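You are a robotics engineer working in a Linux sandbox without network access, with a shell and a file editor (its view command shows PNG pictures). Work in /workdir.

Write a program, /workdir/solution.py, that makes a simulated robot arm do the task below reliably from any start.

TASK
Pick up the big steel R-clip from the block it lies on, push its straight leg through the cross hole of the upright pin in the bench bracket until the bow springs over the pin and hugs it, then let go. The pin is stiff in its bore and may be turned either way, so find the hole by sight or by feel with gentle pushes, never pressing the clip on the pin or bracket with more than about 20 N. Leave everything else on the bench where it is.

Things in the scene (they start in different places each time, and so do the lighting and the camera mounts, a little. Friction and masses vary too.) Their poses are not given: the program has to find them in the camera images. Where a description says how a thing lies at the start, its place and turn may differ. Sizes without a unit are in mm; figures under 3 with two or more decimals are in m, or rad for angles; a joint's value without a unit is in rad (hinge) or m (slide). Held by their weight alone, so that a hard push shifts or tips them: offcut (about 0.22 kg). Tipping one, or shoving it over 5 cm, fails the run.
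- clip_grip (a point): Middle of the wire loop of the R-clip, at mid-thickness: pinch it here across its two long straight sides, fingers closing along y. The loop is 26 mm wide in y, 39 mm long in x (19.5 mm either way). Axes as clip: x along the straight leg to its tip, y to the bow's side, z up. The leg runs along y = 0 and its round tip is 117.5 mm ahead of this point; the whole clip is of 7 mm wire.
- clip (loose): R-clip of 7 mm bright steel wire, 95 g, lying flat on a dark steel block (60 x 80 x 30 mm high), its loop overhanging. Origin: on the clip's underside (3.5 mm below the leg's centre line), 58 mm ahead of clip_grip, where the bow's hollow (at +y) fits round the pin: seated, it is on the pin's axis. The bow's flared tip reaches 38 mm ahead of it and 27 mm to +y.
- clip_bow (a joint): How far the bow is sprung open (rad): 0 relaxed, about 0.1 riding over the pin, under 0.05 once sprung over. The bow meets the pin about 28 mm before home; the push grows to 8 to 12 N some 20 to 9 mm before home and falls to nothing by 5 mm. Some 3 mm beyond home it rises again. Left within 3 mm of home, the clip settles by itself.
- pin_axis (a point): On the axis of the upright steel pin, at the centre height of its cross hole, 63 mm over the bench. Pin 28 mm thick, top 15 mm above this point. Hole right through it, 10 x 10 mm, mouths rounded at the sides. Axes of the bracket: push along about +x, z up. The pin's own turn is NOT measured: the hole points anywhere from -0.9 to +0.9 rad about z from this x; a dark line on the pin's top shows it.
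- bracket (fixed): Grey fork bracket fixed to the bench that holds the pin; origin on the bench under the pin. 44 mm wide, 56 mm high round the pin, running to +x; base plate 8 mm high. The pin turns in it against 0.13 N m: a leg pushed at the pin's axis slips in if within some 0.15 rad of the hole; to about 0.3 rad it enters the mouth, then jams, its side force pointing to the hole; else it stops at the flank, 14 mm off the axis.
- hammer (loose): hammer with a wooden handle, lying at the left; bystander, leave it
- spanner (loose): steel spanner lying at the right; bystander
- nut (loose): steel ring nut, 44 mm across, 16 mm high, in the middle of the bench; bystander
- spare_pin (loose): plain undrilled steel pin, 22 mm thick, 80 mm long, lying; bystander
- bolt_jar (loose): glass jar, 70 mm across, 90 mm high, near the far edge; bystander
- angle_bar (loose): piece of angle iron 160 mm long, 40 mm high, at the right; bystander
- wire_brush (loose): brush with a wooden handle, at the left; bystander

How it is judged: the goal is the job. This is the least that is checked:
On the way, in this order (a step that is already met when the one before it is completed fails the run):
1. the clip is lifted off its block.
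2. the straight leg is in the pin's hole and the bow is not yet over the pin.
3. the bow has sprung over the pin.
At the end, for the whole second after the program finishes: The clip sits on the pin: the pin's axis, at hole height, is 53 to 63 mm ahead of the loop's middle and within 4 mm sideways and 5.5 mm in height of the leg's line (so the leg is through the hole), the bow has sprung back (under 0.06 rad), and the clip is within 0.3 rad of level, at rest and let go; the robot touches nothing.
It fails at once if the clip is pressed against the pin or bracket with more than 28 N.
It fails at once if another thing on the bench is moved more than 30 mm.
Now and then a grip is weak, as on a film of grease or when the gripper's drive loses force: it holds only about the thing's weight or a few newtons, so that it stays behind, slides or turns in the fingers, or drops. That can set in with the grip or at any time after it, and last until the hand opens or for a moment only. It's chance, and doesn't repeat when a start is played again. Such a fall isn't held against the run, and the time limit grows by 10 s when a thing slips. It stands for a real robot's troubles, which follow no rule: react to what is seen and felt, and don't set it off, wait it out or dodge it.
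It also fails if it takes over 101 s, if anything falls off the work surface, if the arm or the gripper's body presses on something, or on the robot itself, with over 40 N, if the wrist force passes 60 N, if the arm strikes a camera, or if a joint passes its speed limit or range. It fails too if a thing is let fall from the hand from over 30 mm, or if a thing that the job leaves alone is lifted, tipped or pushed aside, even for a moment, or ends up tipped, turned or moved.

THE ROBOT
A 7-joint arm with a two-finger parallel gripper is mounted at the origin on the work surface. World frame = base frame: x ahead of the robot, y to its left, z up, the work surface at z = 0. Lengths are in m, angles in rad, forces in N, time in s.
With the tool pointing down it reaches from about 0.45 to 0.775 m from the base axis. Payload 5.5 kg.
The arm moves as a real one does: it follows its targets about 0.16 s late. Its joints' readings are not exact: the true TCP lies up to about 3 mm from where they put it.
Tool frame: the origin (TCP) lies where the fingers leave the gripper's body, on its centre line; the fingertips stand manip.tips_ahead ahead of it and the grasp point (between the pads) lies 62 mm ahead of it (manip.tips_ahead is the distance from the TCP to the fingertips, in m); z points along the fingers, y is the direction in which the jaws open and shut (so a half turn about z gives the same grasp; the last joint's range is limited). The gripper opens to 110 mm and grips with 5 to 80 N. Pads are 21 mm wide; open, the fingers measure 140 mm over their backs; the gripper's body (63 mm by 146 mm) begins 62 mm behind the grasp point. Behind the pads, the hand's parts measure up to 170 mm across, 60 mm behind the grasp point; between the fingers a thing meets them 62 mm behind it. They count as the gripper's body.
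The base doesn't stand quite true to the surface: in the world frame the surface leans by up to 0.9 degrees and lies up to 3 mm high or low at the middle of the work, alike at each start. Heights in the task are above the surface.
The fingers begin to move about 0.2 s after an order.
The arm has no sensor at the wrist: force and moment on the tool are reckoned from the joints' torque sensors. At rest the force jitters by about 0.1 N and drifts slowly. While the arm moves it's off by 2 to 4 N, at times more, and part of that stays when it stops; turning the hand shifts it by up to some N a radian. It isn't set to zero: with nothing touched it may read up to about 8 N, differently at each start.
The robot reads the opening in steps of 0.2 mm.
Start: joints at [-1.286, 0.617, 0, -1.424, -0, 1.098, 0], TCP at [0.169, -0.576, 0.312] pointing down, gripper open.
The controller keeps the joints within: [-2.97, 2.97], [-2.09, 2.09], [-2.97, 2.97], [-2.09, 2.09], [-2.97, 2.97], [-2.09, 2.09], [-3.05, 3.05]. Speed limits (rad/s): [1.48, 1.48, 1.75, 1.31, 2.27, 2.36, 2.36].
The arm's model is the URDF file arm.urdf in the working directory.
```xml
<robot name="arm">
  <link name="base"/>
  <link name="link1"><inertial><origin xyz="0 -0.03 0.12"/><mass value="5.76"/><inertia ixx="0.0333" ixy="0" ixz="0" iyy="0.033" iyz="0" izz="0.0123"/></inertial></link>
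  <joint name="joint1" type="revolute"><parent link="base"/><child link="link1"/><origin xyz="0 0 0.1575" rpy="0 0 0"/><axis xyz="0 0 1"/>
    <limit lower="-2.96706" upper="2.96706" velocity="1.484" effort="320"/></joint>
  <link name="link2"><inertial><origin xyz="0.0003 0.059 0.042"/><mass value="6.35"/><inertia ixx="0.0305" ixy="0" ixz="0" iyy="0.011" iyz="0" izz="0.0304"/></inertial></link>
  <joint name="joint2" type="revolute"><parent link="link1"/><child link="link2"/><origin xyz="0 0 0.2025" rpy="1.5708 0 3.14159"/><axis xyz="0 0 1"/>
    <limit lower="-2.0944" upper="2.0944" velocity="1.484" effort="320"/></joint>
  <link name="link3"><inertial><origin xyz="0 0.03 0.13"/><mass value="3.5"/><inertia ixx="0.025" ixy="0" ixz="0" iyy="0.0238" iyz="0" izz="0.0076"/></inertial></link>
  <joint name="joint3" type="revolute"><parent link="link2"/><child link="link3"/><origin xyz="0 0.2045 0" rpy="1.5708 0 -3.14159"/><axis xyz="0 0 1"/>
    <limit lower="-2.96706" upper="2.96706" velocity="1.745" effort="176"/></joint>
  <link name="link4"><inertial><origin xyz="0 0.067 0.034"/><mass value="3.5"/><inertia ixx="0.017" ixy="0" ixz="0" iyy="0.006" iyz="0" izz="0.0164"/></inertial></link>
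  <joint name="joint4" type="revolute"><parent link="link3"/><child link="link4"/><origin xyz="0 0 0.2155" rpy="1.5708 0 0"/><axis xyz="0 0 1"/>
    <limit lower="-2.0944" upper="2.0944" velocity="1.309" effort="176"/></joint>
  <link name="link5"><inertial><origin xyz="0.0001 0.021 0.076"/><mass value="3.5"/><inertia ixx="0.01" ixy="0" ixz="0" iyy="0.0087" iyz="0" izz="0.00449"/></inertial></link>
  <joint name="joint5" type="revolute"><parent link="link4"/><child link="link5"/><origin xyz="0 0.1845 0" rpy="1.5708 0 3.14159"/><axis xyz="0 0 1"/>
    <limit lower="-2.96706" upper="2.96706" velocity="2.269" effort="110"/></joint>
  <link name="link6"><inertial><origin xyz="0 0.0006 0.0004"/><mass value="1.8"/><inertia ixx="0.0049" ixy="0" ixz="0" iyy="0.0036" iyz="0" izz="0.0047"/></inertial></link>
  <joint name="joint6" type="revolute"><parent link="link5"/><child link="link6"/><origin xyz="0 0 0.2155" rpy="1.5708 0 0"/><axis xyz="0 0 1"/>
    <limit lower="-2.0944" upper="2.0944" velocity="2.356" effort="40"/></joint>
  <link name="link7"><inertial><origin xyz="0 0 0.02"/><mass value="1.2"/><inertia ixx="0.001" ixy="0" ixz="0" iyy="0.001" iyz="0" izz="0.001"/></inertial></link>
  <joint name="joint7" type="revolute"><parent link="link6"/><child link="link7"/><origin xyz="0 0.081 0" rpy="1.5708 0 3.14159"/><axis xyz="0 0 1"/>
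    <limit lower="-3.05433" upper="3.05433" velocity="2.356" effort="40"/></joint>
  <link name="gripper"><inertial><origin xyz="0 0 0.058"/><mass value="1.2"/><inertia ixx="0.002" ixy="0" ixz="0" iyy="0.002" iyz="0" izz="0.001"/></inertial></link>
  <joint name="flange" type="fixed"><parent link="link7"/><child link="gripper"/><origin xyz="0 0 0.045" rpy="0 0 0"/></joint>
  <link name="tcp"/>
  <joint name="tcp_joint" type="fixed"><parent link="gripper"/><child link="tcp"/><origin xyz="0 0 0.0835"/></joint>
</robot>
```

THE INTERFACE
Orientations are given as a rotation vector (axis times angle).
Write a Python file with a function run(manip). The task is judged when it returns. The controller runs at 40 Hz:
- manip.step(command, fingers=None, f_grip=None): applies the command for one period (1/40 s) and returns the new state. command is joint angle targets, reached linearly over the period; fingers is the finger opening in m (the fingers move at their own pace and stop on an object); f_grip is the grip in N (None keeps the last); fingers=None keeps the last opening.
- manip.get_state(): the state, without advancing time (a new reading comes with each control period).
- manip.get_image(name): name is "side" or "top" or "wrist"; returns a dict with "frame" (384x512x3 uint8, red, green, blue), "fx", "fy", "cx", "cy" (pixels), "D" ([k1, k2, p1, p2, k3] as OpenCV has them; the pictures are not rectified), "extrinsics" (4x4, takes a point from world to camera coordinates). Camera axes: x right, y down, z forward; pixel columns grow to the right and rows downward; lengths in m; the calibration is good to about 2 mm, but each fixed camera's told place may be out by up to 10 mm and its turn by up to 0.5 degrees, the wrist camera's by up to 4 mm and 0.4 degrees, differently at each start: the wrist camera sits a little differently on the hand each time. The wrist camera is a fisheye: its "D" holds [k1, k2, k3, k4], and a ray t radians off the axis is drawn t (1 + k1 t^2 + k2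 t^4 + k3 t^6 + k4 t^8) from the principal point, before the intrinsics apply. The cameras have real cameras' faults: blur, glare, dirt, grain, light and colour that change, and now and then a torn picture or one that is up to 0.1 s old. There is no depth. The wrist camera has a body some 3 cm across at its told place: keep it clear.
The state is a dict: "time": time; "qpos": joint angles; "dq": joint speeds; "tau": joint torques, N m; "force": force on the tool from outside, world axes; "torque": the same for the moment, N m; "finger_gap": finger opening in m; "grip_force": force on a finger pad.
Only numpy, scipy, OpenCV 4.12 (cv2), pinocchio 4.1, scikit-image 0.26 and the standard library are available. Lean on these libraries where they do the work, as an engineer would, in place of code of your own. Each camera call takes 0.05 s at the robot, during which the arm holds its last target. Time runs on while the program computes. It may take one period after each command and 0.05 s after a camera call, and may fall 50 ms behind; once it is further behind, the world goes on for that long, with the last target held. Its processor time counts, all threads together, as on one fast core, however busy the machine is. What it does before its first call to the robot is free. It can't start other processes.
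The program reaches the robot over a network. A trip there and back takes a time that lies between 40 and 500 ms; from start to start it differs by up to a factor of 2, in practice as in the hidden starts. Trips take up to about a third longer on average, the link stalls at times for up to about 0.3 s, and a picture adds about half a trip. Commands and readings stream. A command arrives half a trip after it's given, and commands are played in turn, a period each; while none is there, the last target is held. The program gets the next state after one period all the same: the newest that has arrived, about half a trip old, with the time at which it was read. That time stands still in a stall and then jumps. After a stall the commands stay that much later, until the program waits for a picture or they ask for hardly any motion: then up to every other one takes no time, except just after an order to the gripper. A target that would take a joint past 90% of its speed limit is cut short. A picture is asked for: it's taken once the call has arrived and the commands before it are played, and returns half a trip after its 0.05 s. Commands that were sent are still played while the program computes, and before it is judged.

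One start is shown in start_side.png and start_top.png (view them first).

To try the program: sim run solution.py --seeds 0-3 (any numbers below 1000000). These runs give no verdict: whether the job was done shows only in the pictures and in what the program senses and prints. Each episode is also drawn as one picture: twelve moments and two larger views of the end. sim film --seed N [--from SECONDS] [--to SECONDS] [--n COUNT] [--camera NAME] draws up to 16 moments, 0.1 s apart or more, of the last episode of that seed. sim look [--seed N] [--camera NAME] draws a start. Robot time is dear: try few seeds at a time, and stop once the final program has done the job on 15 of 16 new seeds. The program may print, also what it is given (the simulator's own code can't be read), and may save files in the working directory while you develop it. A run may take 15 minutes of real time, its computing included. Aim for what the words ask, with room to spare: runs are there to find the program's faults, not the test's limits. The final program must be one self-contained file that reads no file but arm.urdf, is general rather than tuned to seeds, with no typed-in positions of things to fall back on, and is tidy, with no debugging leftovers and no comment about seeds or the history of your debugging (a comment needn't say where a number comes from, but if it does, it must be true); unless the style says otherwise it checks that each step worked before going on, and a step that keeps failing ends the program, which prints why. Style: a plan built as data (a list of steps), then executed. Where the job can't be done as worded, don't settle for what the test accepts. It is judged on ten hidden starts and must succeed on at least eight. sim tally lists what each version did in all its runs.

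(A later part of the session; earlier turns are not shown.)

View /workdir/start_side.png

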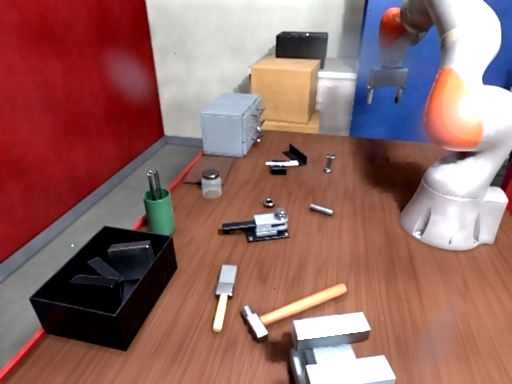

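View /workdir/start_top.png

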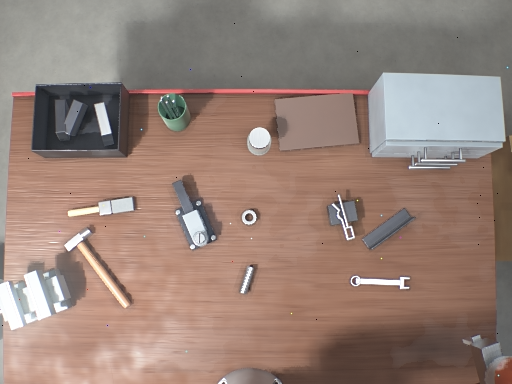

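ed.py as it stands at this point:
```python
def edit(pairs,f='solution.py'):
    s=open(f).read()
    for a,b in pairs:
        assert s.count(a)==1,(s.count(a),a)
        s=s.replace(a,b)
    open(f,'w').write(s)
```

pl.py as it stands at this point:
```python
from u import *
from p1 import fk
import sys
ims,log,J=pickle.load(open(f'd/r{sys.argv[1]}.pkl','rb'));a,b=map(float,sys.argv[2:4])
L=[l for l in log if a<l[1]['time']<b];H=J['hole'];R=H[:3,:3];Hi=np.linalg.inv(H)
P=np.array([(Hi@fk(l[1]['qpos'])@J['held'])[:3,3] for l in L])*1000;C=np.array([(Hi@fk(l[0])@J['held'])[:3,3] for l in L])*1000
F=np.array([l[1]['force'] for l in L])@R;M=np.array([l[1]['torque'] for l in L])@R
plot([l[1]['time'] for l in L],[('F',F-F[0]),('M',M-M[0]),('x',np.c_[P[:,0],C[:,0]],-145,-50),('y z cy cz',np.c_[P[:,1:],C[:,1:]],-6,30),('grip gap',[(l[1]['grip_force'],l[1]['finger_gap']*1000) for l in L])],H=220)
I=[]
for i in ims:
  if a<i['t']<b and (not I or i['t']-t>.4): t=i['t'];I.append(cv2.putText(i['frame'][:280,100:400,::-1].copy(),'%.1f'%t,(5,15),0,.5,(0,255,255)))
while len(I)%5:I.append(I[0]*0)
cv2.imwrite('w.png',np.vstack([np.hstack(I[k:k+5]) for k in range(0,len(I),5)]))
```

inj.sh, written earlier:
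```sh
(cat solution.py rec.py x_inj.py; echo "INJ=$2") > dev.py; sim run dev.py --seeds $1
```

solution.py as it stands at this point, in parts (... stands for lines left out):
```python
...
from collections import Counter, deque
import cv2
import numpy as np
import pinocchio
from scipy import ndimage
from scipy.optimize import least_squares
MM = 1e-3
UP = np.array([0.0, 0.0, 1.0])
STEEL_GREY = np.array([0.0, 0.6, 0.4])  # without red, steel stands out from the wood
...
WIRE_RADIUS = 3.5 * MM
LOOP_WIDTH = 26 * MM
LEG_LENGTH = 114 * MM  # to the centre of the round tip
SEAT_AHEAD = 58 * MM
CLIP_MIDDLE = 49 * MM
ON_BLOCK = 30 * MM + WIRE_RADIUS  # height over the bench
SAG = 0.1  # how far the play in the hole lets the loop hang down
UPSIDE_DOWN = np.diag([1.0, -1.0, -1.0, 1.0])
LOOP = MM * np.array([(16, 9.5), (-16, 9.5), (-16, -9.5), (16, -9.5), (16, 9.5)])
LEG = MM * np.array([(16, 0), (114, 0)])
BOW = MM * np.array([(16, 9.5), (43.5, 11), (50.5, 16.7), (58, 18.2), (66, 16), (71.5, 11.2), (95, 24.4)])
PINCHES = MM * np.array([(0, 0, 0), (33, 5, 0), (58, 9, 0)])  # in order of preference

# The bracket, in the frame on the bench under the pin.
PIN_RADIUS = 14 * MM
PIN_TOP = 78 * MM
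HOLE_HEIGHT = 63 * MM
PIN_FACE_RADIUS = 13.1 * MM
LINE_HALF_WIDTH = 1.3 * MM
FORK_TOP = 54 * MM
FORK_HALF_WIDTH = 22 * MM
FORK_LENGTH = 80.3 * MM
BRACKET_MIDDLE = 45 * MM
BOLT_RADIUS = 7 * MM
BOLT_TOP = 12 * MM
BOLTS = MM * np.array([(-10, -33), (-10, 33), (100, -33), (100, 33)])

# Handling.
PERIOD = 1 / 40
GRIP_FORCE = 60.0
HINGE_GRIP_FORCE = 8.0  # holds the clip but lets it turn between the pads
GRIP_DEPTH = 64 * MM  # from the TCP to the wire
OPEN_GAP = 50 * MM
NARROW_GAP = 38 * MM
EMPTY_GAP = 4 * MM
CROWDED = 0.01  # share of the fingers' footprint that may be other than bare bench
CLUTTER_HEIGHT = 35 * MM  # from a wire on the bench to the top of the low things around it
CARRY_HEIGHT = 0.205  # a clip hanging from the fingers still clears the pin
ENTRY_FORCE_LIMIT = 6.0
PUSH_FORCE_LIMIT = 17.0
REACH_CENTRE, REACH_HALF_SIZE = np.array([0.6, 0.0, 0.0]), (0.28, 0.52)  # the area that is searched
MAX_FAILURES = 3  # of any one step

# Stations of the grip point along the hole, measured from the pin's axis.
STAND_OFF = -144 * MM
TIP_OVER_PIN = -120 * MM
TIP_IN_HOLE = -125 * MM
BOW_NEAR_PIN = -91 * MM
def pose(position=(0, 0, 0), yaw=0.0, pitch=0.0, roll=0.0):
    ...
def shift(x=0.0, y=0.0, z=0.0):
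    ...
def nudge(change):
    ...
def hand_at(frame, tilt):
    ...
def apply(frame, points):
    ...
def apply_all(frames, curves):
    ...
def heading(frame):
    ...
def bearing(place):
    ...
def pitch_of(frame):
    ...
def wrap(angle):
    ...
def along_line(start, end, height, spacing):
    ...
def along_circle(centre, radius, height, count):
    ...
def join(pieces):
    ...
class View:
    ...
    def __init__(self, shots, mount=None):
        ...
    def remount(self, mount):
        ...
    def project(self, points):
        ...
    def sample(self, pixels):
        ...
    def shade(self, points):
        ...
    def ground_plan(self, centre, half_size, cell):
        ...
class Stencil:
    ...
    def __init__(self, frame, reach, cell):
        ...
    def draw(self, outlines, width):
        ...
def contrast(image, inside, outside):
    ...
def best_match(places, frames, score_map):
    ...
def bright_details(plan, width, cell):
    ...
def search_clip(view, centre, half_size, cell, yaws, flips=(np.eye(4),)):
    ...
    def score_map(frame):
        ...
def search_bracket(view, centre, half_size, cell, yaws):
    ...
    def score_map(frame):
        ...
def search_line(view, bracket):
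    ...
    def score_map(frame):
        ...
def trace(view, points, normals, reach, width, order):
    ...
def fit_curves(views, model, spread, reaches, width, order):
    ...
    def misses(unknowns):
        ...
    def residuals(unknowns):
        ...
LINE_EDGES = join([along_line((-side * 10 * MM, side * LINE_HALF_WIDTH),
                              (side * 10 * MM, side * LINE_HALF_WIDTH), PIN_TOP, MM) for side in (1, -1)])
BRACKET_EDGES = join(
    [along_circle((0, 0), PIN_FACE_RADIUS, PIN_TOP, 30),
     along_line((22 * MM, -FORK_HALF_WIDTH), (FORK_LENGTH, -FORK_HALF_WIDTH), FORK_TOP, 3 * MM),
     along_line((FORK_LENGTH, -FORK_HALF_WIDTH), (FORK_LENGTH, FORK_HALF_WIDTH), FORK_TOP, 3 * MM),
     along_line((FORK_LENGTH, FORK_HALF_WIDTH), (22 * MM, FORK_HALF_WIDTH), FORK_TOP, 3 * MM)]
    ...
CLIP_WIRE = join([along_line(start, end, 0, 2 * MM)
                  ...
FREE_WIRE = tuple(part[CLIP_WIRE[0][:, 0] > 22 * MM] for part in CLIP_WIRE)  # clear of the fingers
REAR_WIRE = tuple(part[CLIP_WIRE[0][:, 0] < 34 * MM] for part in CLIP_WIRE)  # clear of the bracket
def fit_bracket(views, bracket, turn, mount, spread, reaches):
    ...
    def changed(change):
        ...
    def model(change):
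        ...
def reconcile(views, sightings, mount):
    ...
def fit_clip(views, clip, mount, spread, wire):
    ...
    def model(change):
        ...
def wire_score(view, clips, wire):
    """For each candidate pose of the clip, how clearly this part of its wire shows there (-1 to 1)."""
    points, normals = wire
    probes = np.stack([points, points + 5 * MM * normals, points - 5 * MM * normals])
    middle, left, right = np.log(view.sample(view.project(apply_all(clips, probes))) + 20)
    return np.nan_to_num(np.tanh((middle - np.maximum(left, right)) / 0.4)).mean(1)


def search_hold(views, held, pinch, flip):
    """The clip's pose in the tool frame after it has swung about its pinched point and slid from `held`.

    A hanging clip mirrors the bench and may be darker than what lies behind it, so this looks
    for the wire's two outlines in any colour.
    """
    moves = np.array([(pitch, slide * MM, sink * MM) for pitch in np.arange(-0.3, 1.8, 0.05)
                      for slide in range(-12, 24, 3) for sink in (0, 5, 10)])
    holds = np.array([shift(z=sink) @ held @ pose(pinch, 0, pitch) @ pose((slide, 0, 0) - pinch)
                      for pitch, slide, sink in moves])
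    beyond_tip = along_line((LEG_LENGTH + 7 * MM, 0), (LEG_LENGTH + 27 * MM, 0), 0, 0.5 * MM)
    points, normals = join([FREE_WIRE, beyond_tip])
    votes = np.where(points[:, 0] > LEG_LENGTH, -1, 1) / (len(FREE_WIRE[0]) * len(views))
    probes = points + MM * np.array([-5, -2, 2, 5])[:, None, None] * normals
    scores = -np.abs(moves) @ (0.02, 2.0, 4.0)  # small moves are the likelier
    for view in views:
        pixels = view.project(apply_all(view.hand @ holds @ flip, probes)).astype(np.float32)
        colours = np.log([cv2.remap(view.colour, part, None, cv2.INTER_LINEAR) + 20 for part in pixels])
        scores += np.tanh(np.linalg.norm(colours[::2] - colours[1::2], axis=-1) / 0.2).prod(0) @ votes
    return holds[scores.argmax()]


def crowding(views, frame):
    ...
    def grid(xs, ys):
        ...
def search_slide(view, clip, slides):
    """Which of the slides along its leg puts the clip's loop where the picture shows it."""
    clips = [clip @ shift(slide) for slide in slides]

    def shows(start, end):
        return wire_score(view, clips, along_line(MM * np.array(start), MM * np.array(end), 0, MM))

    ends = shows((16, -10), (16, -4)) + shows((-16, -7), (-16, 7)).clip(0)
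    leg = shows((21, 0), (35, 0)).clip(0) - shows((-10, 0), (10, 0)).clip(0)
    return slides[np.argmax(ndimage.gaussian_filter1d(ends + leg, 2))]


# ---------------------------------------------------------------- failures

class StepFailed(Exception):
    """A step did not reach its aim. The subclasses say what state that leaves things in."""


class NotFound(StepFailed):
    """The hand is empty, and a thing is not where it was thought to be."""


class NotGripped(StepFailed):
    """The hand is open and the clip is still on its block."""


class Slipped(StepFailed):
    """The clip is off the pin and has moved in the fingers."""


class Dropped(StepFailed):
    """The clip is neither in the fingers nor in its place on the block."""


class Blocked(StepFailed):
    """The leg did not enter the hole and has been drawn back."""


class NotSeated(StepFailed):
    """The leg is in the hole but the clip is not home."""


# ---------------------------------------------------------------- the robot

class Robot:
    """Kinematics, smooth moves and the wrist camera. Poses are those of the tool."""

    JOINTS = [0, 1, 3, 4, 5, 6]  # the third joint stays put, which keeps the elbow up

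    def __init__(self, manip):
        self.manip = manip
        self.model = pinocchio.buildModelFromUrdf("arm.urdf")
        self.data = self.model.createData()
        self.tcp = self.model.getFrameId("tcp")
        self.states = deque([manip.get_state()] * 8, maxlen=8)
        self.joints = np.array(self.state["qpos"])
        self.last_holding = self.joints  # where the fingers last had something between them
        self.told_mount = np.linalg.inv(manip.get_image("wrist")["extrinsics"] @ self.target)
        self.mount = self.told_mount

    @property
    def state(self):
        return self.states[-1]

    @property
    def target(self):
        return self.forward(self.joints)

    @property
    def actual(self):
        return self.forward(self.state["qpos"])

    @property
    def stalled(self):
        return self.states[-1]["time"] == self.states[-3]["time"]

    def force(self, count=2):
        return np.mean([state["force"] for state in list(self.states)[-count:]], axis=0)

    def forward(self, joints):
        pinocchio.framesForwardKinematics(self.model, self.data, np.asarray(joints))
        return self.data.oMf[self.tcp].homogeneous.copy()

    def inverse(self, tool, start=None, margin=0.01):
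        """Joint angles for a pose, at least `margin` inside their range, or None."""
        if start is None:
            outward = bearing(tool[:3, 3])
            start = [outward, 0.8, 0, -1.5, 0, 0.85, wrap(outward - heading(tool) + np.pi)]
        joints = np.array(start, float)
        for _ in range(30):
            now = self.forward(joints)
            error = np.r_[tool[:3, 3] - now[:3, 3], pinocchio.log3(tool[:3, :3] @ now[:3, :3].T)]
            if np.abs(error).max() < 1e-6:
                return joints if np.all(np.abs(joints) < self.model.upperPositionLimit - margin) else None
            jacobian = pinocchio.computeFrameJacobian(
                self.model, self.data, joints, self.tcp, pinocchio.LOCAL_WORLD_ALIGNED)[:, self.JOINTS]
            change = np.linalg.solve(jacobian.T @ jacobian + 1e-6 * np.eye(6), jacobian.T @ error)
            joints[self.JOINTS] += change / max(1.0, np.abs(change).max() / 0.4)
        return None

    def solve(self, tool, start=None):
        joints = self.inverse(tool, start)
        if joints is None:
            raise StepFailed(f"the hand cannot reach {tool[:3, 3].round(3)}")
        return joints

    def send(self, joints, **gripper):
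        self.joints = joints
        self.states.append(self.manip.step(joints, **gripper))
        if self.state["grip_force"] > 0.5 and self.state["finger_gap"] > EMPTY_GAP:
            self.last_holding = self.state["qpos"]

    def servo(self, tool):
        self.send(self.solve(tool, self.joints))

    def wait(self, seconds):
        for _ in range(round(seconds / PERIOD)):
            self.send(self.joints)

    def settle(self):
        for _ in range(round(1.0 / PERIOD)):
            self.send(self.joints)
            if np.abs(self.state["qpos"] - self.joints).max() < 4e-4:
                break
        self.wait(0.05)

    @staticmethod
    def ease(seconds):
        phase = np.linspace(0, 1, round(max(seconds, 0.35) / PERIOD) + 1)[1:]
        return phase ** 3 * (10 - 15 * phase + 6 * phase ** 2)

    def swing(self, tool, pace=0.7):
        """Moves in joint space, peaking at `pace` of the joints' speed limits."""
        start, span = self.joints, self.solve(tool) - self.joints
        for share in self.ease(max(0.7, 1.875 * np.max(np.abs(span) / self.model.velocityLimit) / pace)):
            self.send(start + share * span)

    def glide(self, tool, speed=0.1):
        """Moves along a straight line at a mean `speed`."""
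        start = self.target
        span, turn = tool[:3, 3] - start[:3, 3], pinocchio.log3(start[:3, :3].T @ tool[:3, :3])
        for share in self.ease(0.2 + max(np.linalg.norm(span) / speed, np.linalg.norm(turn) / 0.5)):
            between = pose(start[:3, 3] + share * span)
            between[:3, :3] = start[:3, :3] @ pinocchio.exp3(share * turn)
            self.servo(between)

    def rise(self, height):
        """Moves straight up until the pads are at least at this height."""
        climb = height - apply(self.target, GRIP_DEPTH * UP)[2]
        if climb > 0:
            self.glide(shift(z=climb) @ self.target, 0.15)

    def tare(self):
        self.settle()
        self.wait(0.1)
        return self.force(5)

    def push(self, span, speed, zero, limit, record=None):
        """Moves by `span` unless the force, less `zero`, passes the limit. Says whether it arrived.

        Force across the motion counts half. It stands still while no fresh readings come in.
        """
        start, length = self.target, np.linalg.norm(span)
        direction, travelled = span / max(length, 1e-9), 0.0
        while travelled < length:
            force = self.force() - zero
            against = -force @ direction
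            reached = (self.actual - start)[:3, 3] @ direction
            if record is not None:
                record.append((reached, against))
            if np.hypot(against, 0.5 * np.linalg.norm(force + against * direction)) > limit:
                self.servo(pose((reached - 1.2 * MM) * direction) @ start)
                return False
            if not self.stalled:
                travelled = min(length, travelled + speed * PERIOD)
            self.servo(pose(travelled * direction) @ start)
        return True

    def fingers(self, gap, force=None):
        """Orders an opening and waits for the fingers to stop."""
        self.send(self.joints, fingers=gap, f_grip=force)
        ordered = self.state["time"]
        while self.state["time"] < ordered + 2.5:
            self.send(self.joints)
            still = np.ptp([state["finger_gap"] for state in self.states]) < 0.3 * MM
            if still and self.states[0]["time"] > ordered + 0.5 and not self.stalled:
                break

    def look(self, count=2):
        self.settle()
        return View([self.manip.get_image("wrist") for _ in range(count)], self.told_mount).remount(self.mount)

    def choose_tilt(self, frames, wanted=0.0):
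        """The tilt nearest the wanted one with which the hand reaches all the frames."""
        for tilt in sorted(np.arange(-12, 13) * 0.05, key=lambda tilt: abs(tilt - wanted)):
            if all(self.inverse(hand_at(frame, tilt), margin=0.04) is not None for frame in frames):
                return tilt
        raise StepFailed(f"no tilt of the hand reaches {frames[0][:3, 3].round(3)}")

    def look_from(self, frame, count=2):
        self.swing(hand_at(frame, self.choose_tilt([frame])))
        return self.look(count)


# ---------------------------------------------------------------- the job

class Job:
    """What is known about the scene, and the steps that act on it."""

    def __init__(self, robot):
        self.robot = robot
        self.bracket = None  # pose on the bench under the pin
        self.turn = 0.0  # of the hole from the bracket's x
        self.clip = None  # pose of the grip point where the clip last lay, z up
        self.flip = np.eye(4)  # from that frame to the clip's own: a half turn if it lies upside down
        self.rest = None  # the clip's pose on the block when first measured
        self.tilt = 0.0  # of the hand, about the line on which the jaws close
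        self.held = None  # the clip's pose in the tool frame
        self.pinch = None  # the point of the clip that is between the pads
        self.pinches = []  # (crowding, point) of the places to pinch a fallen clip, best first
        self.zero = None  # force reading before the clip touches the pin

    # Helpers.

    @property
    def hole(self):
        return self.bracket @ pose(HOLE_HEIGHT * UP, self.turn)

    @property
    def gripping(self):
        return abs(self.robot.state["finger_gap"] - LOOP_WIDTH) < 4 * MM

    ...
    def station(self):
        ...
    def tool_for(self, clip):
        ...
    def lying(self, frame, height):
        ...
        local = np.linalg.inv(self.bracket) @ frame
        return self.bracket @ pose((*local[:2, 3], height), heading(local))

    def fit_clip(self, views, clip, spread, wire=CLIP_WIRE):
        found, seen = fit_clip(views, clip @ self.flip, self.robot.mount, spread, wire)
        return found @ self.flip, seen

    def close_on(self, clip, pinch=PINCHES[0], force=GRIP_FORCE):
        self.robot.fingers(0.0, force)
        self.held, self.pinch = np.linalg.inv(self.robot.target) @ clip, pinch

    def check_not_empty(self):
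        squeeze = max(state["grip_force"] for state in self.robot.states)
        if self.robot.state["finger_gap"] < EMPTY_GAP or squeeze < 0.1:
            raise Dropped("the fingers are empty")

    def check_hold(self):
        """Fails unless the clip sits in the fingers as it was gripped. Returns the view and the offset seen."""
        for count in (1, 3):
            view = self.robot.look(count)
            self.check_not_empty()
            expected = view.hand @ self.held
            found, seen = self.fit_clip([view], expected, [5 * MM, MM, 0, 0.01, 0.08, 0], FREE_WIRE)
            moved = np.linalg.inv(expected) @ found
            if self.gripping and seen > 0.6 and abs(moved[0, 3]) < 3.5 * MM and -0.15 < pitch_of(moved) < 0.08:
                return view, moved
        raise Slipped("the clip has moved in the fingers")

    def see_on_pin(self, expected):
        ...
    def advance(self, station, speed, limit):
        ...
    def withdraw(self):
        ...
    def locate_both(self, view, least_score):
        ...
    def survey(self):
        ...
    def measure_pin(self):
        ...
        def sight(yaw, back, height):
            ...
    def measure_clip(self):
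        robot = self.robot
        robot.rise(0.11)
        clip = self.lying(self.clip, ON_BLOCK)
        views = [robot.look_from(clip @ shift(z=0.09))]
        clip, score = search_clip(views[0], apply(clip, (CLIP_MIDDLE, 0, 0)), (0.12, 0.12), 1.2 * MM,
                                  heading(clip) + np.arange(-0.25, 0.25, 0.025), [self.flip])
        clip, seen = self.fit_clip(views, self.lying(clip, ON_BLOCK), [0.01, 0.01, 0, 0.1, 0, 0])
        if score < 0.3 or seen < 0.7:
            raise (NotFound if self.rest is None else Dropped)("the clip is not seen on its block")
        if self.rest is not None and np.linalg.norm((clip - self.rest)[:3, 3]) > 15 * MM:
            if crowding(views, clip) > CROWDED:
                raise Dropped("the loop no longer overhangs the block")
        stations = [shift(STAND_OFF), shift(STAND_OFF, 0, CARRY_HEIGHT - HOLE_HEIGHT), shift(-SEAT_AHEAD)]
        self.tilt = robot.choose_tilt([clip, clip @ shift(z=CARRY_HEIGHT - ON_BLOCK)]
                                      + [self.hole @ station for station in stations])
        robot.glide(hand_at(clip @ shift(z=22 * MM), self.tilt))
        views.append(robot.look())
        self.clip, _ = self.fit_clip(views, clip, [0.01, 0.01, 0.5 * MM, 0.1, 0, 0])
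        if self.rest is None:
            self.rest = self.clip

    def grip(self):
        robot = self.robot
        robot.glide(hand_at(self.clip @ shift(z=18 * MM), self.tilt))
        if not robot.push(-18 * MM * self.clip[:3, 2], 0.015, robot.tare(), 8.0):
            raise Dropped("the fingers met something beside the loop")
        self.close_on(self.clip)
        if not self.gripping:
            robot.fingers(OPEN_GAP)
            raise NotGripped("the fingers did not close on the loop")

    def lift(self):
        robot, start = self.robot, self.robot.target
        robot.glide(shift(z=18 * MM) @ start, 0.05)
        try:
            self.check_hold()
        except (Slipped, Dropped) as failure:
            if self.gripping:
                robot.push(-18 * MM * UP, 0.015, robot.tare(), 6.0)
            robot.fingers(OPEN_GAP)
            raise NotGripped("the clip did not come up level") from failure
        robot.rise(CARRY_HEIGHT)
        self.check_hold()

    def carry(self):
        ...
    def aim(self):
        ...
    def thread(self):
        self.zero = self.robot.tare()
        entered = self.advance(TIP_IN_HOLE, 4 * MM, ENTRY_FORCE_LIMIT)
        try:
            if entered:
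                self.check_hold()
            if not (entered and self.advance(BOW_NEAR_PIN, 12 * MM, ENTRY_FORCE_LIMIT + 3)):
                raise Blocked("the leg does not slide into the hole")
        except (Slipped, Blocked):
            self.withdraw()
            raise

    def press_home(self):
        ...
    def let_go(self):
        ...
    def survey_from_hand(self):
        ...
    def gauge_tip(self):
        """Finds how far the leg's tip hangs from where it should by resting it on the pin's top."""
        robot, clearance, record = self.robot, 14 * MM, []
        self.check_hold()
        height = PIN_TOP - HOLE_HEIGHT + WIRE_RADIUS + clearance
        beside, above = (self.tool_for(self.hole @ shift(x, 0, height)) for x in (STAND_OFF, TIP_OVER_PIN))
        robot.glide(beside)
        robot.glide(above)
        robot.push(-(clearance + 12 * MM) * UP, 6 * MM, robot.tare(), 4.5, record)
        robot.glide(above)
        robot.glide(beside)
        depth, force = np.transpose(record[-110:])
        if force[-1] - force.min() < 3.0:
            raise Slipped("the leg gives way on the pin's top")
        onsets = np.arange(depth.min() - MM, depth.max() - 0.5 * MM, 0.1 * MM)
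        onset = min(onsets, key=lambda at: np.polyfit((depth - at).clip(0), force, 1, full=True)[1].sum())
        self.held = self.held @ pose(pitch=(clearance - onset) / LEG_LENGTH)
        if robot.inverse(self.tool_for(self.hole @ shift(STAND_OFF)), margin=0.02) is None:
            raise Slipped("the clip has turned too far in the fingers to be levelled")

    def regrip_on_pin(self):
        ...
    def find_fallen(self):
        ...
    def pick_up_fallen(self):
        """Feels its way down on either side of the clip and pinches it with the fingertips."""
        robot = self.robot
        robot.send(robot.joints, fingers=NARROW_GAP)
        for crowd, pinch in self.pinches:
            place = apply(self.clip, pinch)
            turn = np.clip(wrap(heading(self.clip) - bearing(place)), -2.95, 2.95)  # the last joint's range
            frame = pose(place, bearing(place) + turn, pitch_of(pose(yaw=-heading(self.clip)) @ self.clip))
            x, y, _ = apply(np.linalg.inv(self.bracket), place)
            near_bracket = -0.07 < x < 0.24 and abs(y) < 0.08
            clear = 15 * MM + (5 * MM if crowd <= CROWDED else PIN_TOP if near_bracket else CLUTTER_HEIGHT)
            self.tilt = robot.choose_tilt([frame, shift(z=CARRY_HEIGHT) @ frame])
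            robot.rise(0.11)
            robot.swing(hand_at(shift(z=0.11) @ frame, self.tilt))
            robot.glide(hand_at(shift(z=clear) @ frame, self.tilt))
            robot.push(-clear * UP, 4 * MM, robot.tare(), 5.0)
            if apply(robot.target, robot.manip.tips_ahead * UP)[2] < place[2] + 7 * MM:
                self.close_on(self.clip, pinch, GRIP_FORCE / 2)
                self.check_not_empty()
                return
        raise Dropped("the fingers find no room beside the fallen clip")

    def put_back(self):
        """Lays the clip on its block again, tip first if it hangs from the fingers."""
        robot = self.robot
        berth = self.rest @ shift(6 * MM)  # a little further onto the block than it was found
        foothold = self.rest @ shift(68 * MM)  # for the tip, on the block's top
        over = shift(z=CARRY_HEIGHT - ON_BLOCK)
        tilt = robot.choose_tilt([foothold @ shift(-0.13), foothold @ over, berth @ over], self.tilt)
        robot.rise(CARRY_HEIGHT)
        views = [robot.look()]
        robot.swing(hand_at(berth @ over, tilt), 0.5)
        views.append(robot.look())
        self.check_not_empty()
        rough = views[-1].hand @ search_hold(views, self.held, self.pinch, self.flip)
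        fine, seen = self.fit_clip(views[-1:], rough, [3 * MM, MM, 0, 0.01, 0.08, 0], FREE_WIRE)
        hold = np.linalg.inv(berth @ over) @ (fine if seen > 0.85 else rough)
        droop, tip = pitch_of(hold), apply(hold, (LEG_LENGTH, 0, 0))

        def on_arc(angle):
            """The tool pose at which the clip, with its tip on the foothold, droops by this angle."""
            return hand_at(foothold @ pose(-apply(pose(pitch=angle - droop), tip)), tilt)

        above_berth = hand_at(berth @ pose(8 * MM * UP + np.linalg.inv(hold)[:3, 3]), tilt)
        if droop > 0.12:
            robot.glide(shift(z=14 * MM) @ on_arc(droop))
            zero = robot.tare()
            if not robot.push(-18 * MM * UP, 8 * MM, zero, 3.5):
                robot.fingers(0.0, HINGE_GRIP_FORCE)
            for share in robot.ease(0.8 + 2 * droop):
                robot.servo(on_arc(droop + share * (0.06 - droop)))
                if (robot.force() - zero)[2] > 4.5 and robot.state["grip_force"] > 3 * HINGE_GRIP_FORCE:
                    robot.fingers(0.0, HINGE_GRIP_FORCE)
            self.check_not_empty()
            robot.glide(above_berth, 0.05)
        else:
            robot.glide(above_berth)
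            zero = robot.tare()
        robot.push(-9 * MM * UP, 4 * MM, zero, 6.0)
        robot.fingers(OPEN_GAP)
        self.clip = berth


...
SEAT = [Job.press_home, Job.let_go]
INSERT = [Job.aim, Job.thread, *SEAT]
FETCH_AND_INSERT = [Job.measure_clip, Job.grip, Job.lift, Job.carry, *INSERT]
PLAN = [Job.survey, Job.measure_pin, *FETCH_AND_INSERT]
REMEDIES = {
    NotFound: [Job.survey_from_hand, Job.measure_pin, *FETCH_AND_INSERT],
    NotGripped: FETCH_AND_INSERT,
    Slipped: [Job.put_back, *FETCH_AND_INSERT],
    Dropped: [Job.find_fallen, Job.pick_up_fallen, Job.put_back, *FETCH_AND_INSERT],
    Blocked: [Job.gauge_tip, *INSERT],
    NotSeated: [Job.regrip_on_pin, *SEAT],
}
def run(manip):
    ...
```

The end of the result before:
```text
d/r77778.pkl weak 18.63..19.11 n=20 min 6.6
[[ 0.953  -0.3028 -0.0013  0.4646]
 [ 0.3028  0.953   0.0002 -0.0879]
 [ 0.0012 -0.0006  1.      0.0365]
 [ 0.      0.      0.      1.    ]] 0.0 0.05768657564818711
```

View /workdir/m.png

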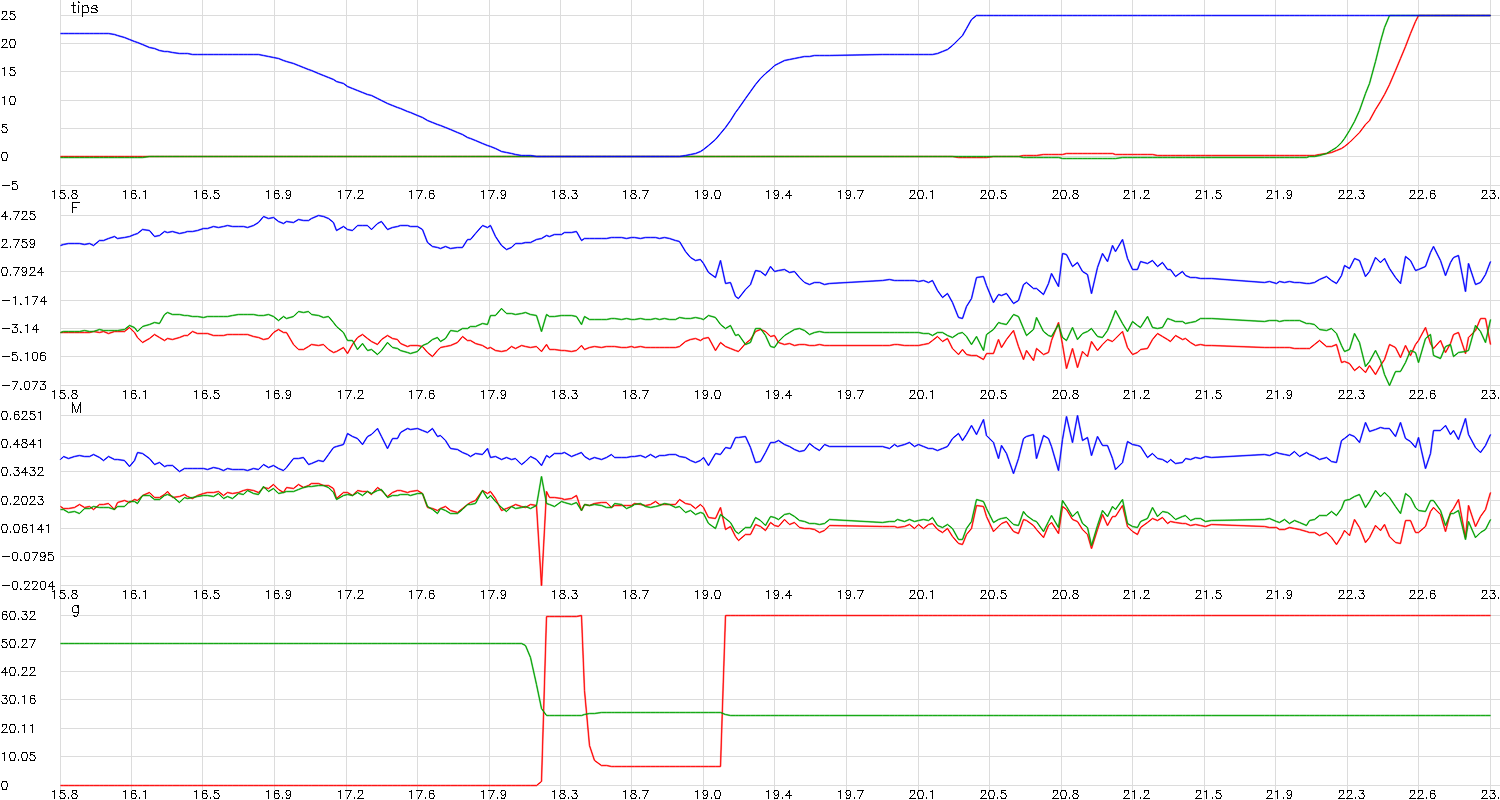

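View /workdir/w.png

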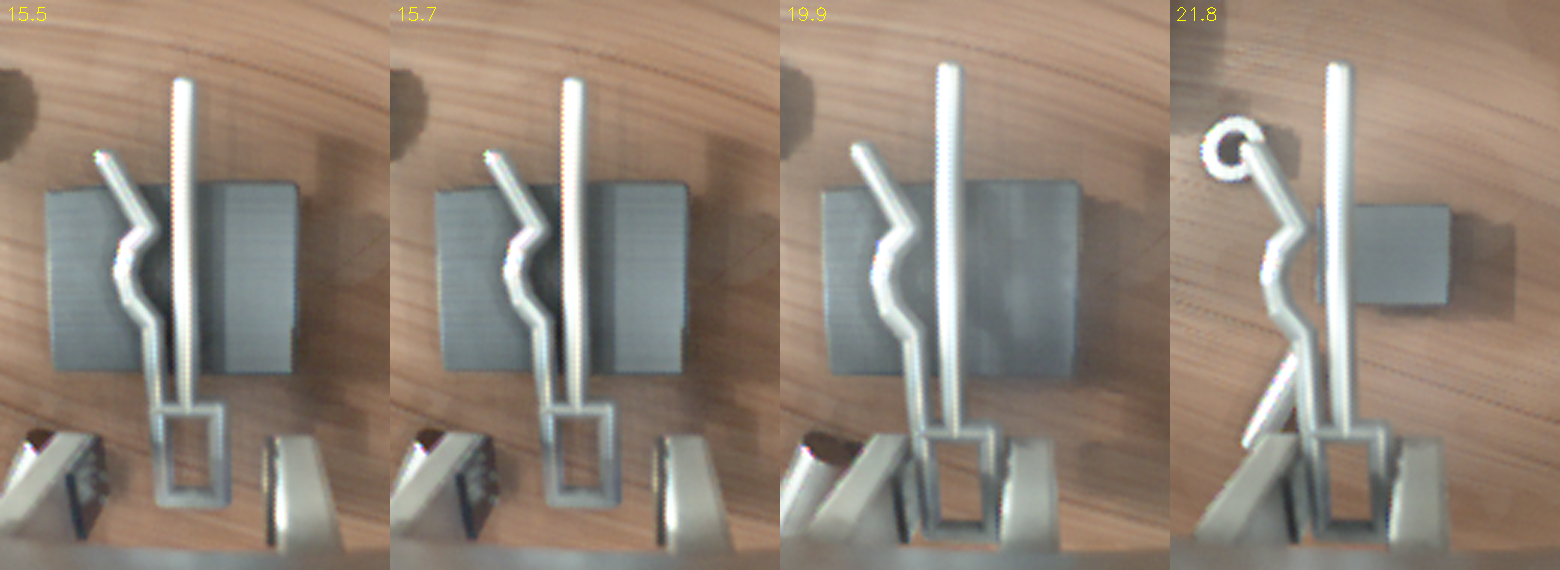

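```bash
cd /workdir; python - <<'E'
from ed import edit
edit([
("MAX_FAILURES = 3","MAX_FAILURES = 5"),
("(58, 9, 0)])","(58, 9, 0), (109, 0, 0)])"),
("HINGE_GRIP_FORCE = 8.0","WEAK_GRIP_FORCE = 40.0  # a pad force below this means that the grip has faltered\nHINGE_GRIP_FORCE = 8.0"),
('''        self.told_mount =''','''        self.least_squeeze = 0.0  # the lowest pad force since the fingers last closed
        self.told_mount ='''),
('''        if self.state["grip_force"] > 0.5 and''','''        self.least_squeeze = min(self.least_squeeze, self.state["grip_force"])
        if self.state["grip_force"] > 0.5 and'''),
('''not self.stalled:
                break
''','''not self.stalled:
                break
        self.least_squeeze = self.state["grip_force"]
'''),
('''        self.pinch = None ''','''        self.gauged = False  # whether that pose has been corrected by touch
        self.pinch = None '''),
("self.held, self.pinch = np.linalg.inv(self.robot.target) @ clip, pinch","self.held, self.pinch, self.gauged = np.linalg.inv(self.robot.target) @ clip, pinch, False"),
('''    @property
    def gripping(self):''','''    @property
    def berth(self):
        """Where the clip is laid back: further onto the block than it was found, so that it cannot tip off."""
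        return self.rest @ shift(8 * MM)

    @property
    def gripping(self):'''),
('''    def check_hold(self):
''','''    def check_hold(self, tip_supported=False):
'''),
('''            self.check_not_empty()
            expected =''','''            self.check_not_empty()
            if self.robot.least_squeeze < WEAK_GRIP_FORCE and not tip_supported:
                raise Slipped("the grip faltered")
            expected ='''),
('''            if entered:
                self.check_hold()''','''            if entered:
                self.check_hold(tip_supported=True)'''),
('''            if self.gripping:
                robot.push(-18 * MM * UP, 0.015, robot.tare(), 6.0)
            robot.fingers(OPEN_GAP)
            raise NotGripped("the clip did not come up level") from failure''','''            if self.gripping:
                # Only part of the way down: a loop that has sunk in the fingers would lever the clip off.
                onward = np.clip((np.linalg.inv(self.clip) @ self.berth)[0, 3], 0, 10 * MM)
                robot.glide(pose(onward * self.clip[:3, 0] + 9 * MM * UP) @ start, 0.02)
            robot.fingers(OPEN_GAP)
            raise NotGripped(str(failure)) from failure'''),
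('''        self.check_hold()
        height = PIN_TOP''','''        if self.gauged:
            raise Slipped("the leg misses the hole even after gauging")
        self.gauged = True
        self.check_hold()
        height = PIN_TOP'''),
('''        robot.glide(beside)
        robot.glide(above)
''','''        robot.glide(beside)
        _, before = self.check_hold()
        robot.glide(above)
'''),
('''        depth, force = np''','''        _, after = self.check_hold()
        depth, force = np'''),
('''        self.held = self.held @ pose(pitch=(clearance - onset) / LEG_LENGTH)''','''        turned_by_touch = min(0.0, pitch_of(after) - pitch_of(before))
        self.held = self.held @ pose(pitch=(clearance - onset) / LEG_LENGTH + turned_by_touch)'''),
('raise Dropped("the fingers find no room','raise StepFailed("the fingers find no room'),
('''        robot = self.robot
        berth = self.rest @ shift(6 * MM)  # a little further onto the block than it was found
''','''        robot, berth = self.robot, self.berth
'''),
('''        rough = views[-1].hand @ search_hold(views, self.held, self.pinch, self.flip)
        fine, seen = self.fit_clip(views[-1:], rough, [3 * MM, MM, 0, 0.01, 0.08, 0], FREE_WIRE)
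        hold = np.linalg.inv(berth @ over) @ (fine if seen > 0.85 else rough)
''','''        clip = views[-1].hand @ self.held
        if self.by_loop:  # otherwise the hand hides most of it
            rough = views[-1].hand @ search_hold(views, self.held, self.flip)
            fine, seen = self.fit_clip(views[-1:], rough, [3 * MM, MM, 0, 0.01, 0.08, 0], FREE_WIRE)
            clip = fine if seen > 0.85 else rough
        hold = np.linalg.inv(berth @ over) @ clip
'''),
("robot.push(-9 * MM * UP, 4 * MM, zero, 6.0)","robot.push(-5 * MM * UP, 4 * MM, zero, 6.0)"),
("self.pinch = None  # the point of the clip that is between the pads","self.by_loop = True  # whether it is the loop that is between the pads"),
("def close_on(self, clip, pinch=PINCHES[0], force","def close_on(self, clip, by_loop=True, force"),
("self.held, self.pinch, self.gauged = np.linalg.inv(self.robot.target) @ clip, pinch, False","self.held, self.by_loop, self.gauged = np.linalg.inv(self.robot.target) @ clip, by_loop, False"),
("self.close_on(self.clip, pinch, GRIP_FORCE / 2)","self.close_on(self.clip, by_loop=not pinch.any(), force=GRIP_FORCE / 2)"),
("def search_hold(views, held, pinch, flip)","def search_hold(views, held, flip)"),
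("swung about its pinched point and","swung about its loop and"),
('''    holds = np.array([shift(z=sink) @ held @ pose(pinch, 0, pitch) @ pose((slide, 0, 0) - pinch)
                      for pitch, slide, sink in moves])''','''    holds = np.array([shift(z=sink) @ held @ pose(pitch=pitch) @ shift(slide) for pitch, slide, sink in moves])'''),
("foothold @ over, berth @ over], self.tilt)","foothold @ over, berth @ over], self.tilt)"),
])
E
grep -n "self.pinch\b" solution.py
sh inj.sh 206 "('lift',0,99,dict(fingers=.02575,f_grip=5.))" ; sh inj.sh 10 "('thread',.5,99,dict(fingers=.0258,f_grip=5.));PINCHES=PINCHES[3:]"
```

```text
seed 206: ran (57.8 s, 1.36 s of it while the program computed)
  peaks (forces smoothed over 0.04 s; joint_speed as a share of its limit): {'wrist_N': 7.7, 'joint_speed': 0.69}
  printed:
     b0.75 c0.79 b0.66 b0.63 pin [0.637  0.1371 0.0027] n [0.0019 0.0018] turn -0.76 seen 0.87
     c0.85  C(0.3 0.9 0.0 p-0.00 ty0.1 s1.00)  C(0.0 0.1 0.1 p-0.00 ty0.3 s0.99)21.6 s: lift failed: the grip faltered
     c0.86  C(-0.5 -0.3 -0.0 p0.00 ty0.6 s1.00)  C(0.1 0.1 0.1 p0.00 ty0.4 s1.00)  H(0.2 1.2 0.0 p0.00 ty0.8 s1.00)  H(0.3 1.5 0.0 p0.01 ty1.1 s1.00)  H(0.0 0.7 0.0 p0.00 ty-0.0 s0.79)  H(-0.2 1.0 0.0 p0.00 ty-0.2 s0.93)  H(-0.4 1.0 -0.0 p-0.01 ty-1.1 s0.94) aim [-0.5639 -0.0254] -0.003 seen 0.80
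      H(-0.3 1.5 0.0 p-0.00 ty-0.4 s0.93)  s0.90 P(-0.4 2.1 1.3)  s0.91 P(0.1 2.1 1.4)  s0.87 P(-0.1 1.9 0.9)  s0.99 P(-1.7 2.3 -2.3)56.4 s: the clip is seated on the pin and let go.
    saved d/r47126.pkl
seed 206 drawn, picture: /workdir/pics/film_38_206.png
1 run
seed 10: stopped at 101.01 s: out of time (101.01 s, 2.65 s of it while the program computed)
  peaks (forces smoothed over 0.04 s; joint_speed as a share of its limit): {'wrist_N': 25.58, 'joint_speed': 0.69}
  printed:
     b0.72 c0.81 b0.68 b0.68 pin [0.6871 0.1583 0.0029] n [-0.001  -0.0018] turn 0.46 seen 0.88
     c0.90  C(0.5 0.3 0.0 p-0.00 ty0.2 s0.99)  C(-0.2 0.0 0.1 p-0.00 ty0.2 s0.99)  H(0.3 1.3 0.0 p0.01 ty0.9 s1.00)  H(0.3 1.5 0.0 p-0.00 ty0.8 s1.00)  H(0.5 1.2 0.0 p-0.01 ty0.8 s1.00)  H(0.5 1.2 -0.0 p-0.01 ty0.6 s1.00)  H(0.5 1.1 0.0 p-0.01 ty0.6 s1.00) aim [-0.7636  0.0058] -0.000 seen 0.82
    31.1 s: thread failed: the fingers are empty
     c0.83 c0.69  C(-1.3 -1.2 -1.8 p-0.00 ty1.7 s1.00) c0.86  C(-0.6 -0.7 0.0 p-0.00 ty0.6 s1.00)  C(-0.1 0.0 0.1 p-0.00 ty0.3 s1.00)  H(0.4 1.3 0.0 p0.01 ty0.9 s1.00)  H(0.4 1.5 0.0 p-0.00 ty0.9 s1.00)  H(0.6 1.2 0.0 p-0.01 ty0.8 s1.00)  H(0.5 1.2 0.0 p-0.01 ty0.6 s1.00)  H(0.5 1.1 0.0 p-0.01 ty0.5 s1.00) aim [-0.1006 -0.0397] -0.007 seen 0.80
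      H(0.4 0.9 0.0 p-0.01 ty0.3 s1.00)  s0.64 P(0.1 1.1 1.1)saved d/r71242.pkl
seed 10 drawn, picture: /workdir/pics/film_39_10.png
1 run
```

```bash
cd /workdir; python - <<'E'
from ed import edit
edit([('''            x, y, _ = apply(np.linalg.inv(self.bracket), place)
            near_bracket = -0.07 < x < 0.24 and abs(y) < 0.08
''','''            fingers = apply(np.linalg.inv(self.bracket) @ frame, [(0, -32 * MM, 0), (0, 32 * MM, 0)])
            near_bracket = any(-0.045 < x < 0.215 and abs(y) < 0.045 for x, y, _ in fingers)
''')])
E
awk 'length>115' solution.py; md5sum solution.py; sim run solution.py --seeds 300-307 | sed 's/(forces.*limit)//' | grep -v printed
```

```text
4106f81444996643a7cc0fee1a79dead  solution.py
seed 300: ran (44.5 s, 0.9 s of it while the program computed)
  peaks : {'wrist_N': 8.48, 'joint_speed': 0.69}
    43.1 s: the clip is seated on the pin and let go.
seed 301: ran (43.06 s, 1.07 s of it while the program computed)
  peaks : {'wrist_N': 8.5, 'joint_speed': 0.69}
    41.7 s: the clip is seated on the pin and let go.
seed 302: ran (45.58 s, 0.97 s of it while the program computed)
  peaks : {'wrist_N': 8.49, 'joint_speed': 0.69}
    44.2 s: the clip is seated on the pin and let go.
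seed 303: ran (44.88 s, 0.89 s of it while the program computed)
  peaks : {'wrist_N': 8.54, 'joint_speed': 0.69}
    43.5 s: the clip is seated on the pin and let go.
seed 304: ran (46.2 s, 0.91 s of it while the program computed)
  peaks : {'wrist_N': 8.04, 'joint_speed': 0.7}
    44.8 s: the clip is seated on the pin and let go.
seed 305: ran (83.52 s, 7.31 s of it while the program computed)
  peaks : {'wrist_N': 8.13, 'joint_speed': 0.69}
    42.7 s: press_home failed: the clip slid back in the fingers
    45.2 s: regrip_on_pin failed: the clip is not seen on the pin
    52.5 s: find_fallen failed: the clip is not seen on the bench
    59.5 s: find_fallen failed: the clip is not seen on the bench
    66.8 s: find_fallen failed: the clip is not seen on the bench
    74.2 s: find_fallen failed: the clip is not seen on the bench
    81.3 s: find_fallen failed: the clip is not seen on the bench
    Giving up at find_fallen: the clip is not seen on the bench.
seed 306: ran (49.01 s, 0.92 s of it while the program computed)
  peaks : {'wrist_N': 8.14, 'joint_speed': 0.69}
    47.6 s: the clip is seated on the pin and let go.
seed 307: ran (47.13 s, 1.03 s of it while the program computed)
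  peaks : {'wrist_N': 8.87, 'joint_speed': 0.7}
    45.8 s: the clip is seated on the pin and let go.
seed 300 drawn, picture: /workdir/pics/film_47_300.png
seed 301 drawn, picture: /workdir/pics/film_47_301.png
seed 302 drawn, picture: /workdir/pics/film_47_302.png
seed 303 drawn, picture: /workdir/pics/film_47_303.png
seed 304 drawn, picture: /workdir/pics/film_47_304.png
seed 305 drawn, picture: /workdir/pics/film_47_305.png
seed 306 drawn, picture: /workdir/pics/film_47_306.png
seed 307 drawn, picture: /workdir/pics/film_47_307.png
8 run
```

View /workdir/pics/film_47_305.png

```bash
cd /workdir; cat solution.py rec.py > dev.py; sim run dev.py --seeds 305 | tee o.txt;  n=$(grep -o 'd/r[0-9]*' o.txt | tr -dc 0-9); python pl.py $n 30 52
```

View /workdir/w.png

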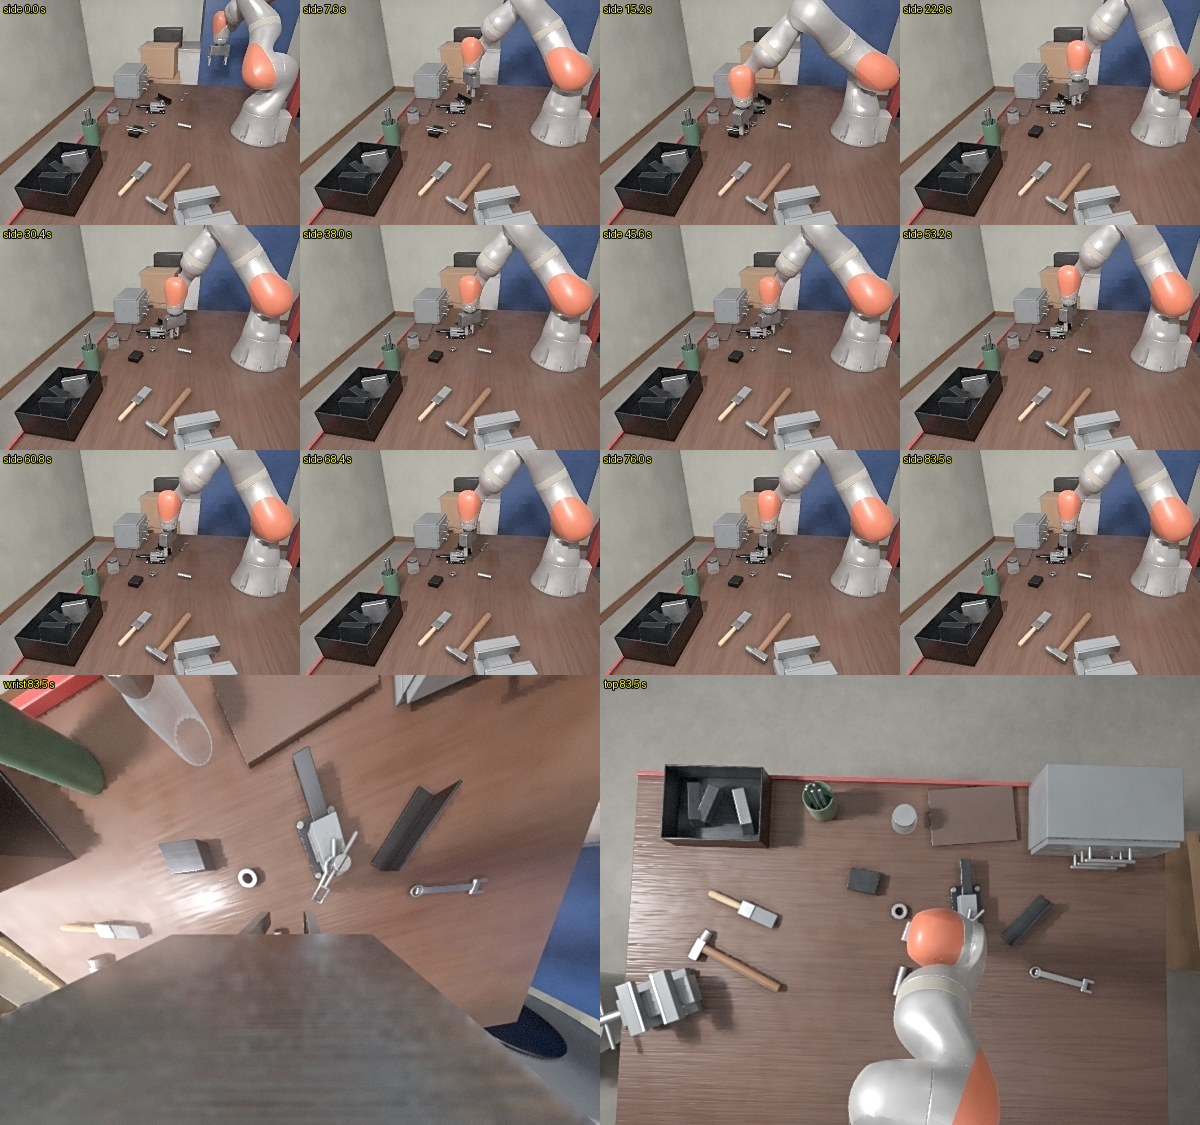

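```text
seed 305: ran (47.33 s, 1.3 s of it while the program computed)
  peaks (forces smoothed over 0.04 s; joint_speed as a share of its limit): {'wrist_N': 8.11, 'joint_speed': 0.69}
  printed:
     b0.66 c0.83 b0.74 b0.73 pin [ 0.5429 -0.1924  0.0029] n [0.0021 0.0026] turn -0.89 seen 0.90
     c0.90  C(0.6 -0.6 0.0 p0.00 ty-0.5 s0.99)  C(-0.1 0.0 -0.1 p-0.00 ty0.1 s0.98)  H(-0.1 1.4 -0.0 p-0.00 ty0.3 s1.00)  H(-0.1 1.8 0.0 p0.00 ty0.6 s1.00)  H(-0.5 1.4 -0.0 p0.00 ty0.5 s0.91)  H(-0.4 1.1 0.0 p-0.02 ty-0.2 s0.98)  H(-0.5 1.2 -0.0 p-0.03 ty-0.7 s0.99) aim [-0.3792 -0.0321] 0.001 seen 0.71
      H(-0.5 1.5 0.0 p-0.03 ty-0.4 s0.97)  s0.74  s0.73 P(9.0 2.3 0.2)  s0.60  s0.59 P(-8.6 2.7 -0.1)42.9 s: press_home failed: the clip slid back in the fingers
      s0.34  s0.34Traceback (most recent call last):
      File "/workdir/dev.py", line 1071, in run
        try:_run(r)
            ~~~~^^^
      File "/workdir/dev.py", line 1045, in run
        step(job)
        ~~~~^^^^^
      File "/workdir/dev.py", line 910, in regrip_on_pin
        clip = self.see_on_pin(clip)
      File "/workdir/dev.py", line 1091, in _see
        r=_sp(s,e);print(' P(%.1f %.1f %.1f)'%tuple((np.linalg.inv(e)@r)[:3,3]*1000),end='');return r
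                                                     ~~~~~~~~~~~~~~~~^~
    ValueError: matmul: Input operand 1 does not have enough dimensions (has 0, gufunc core with signature (n?,k),(k,m?)->(n?,m?) requires 1)
    
    saved d/r72722.pkl
seed 305 drawn, picture: /workdir/pics/film_48_305.png
1 run
```

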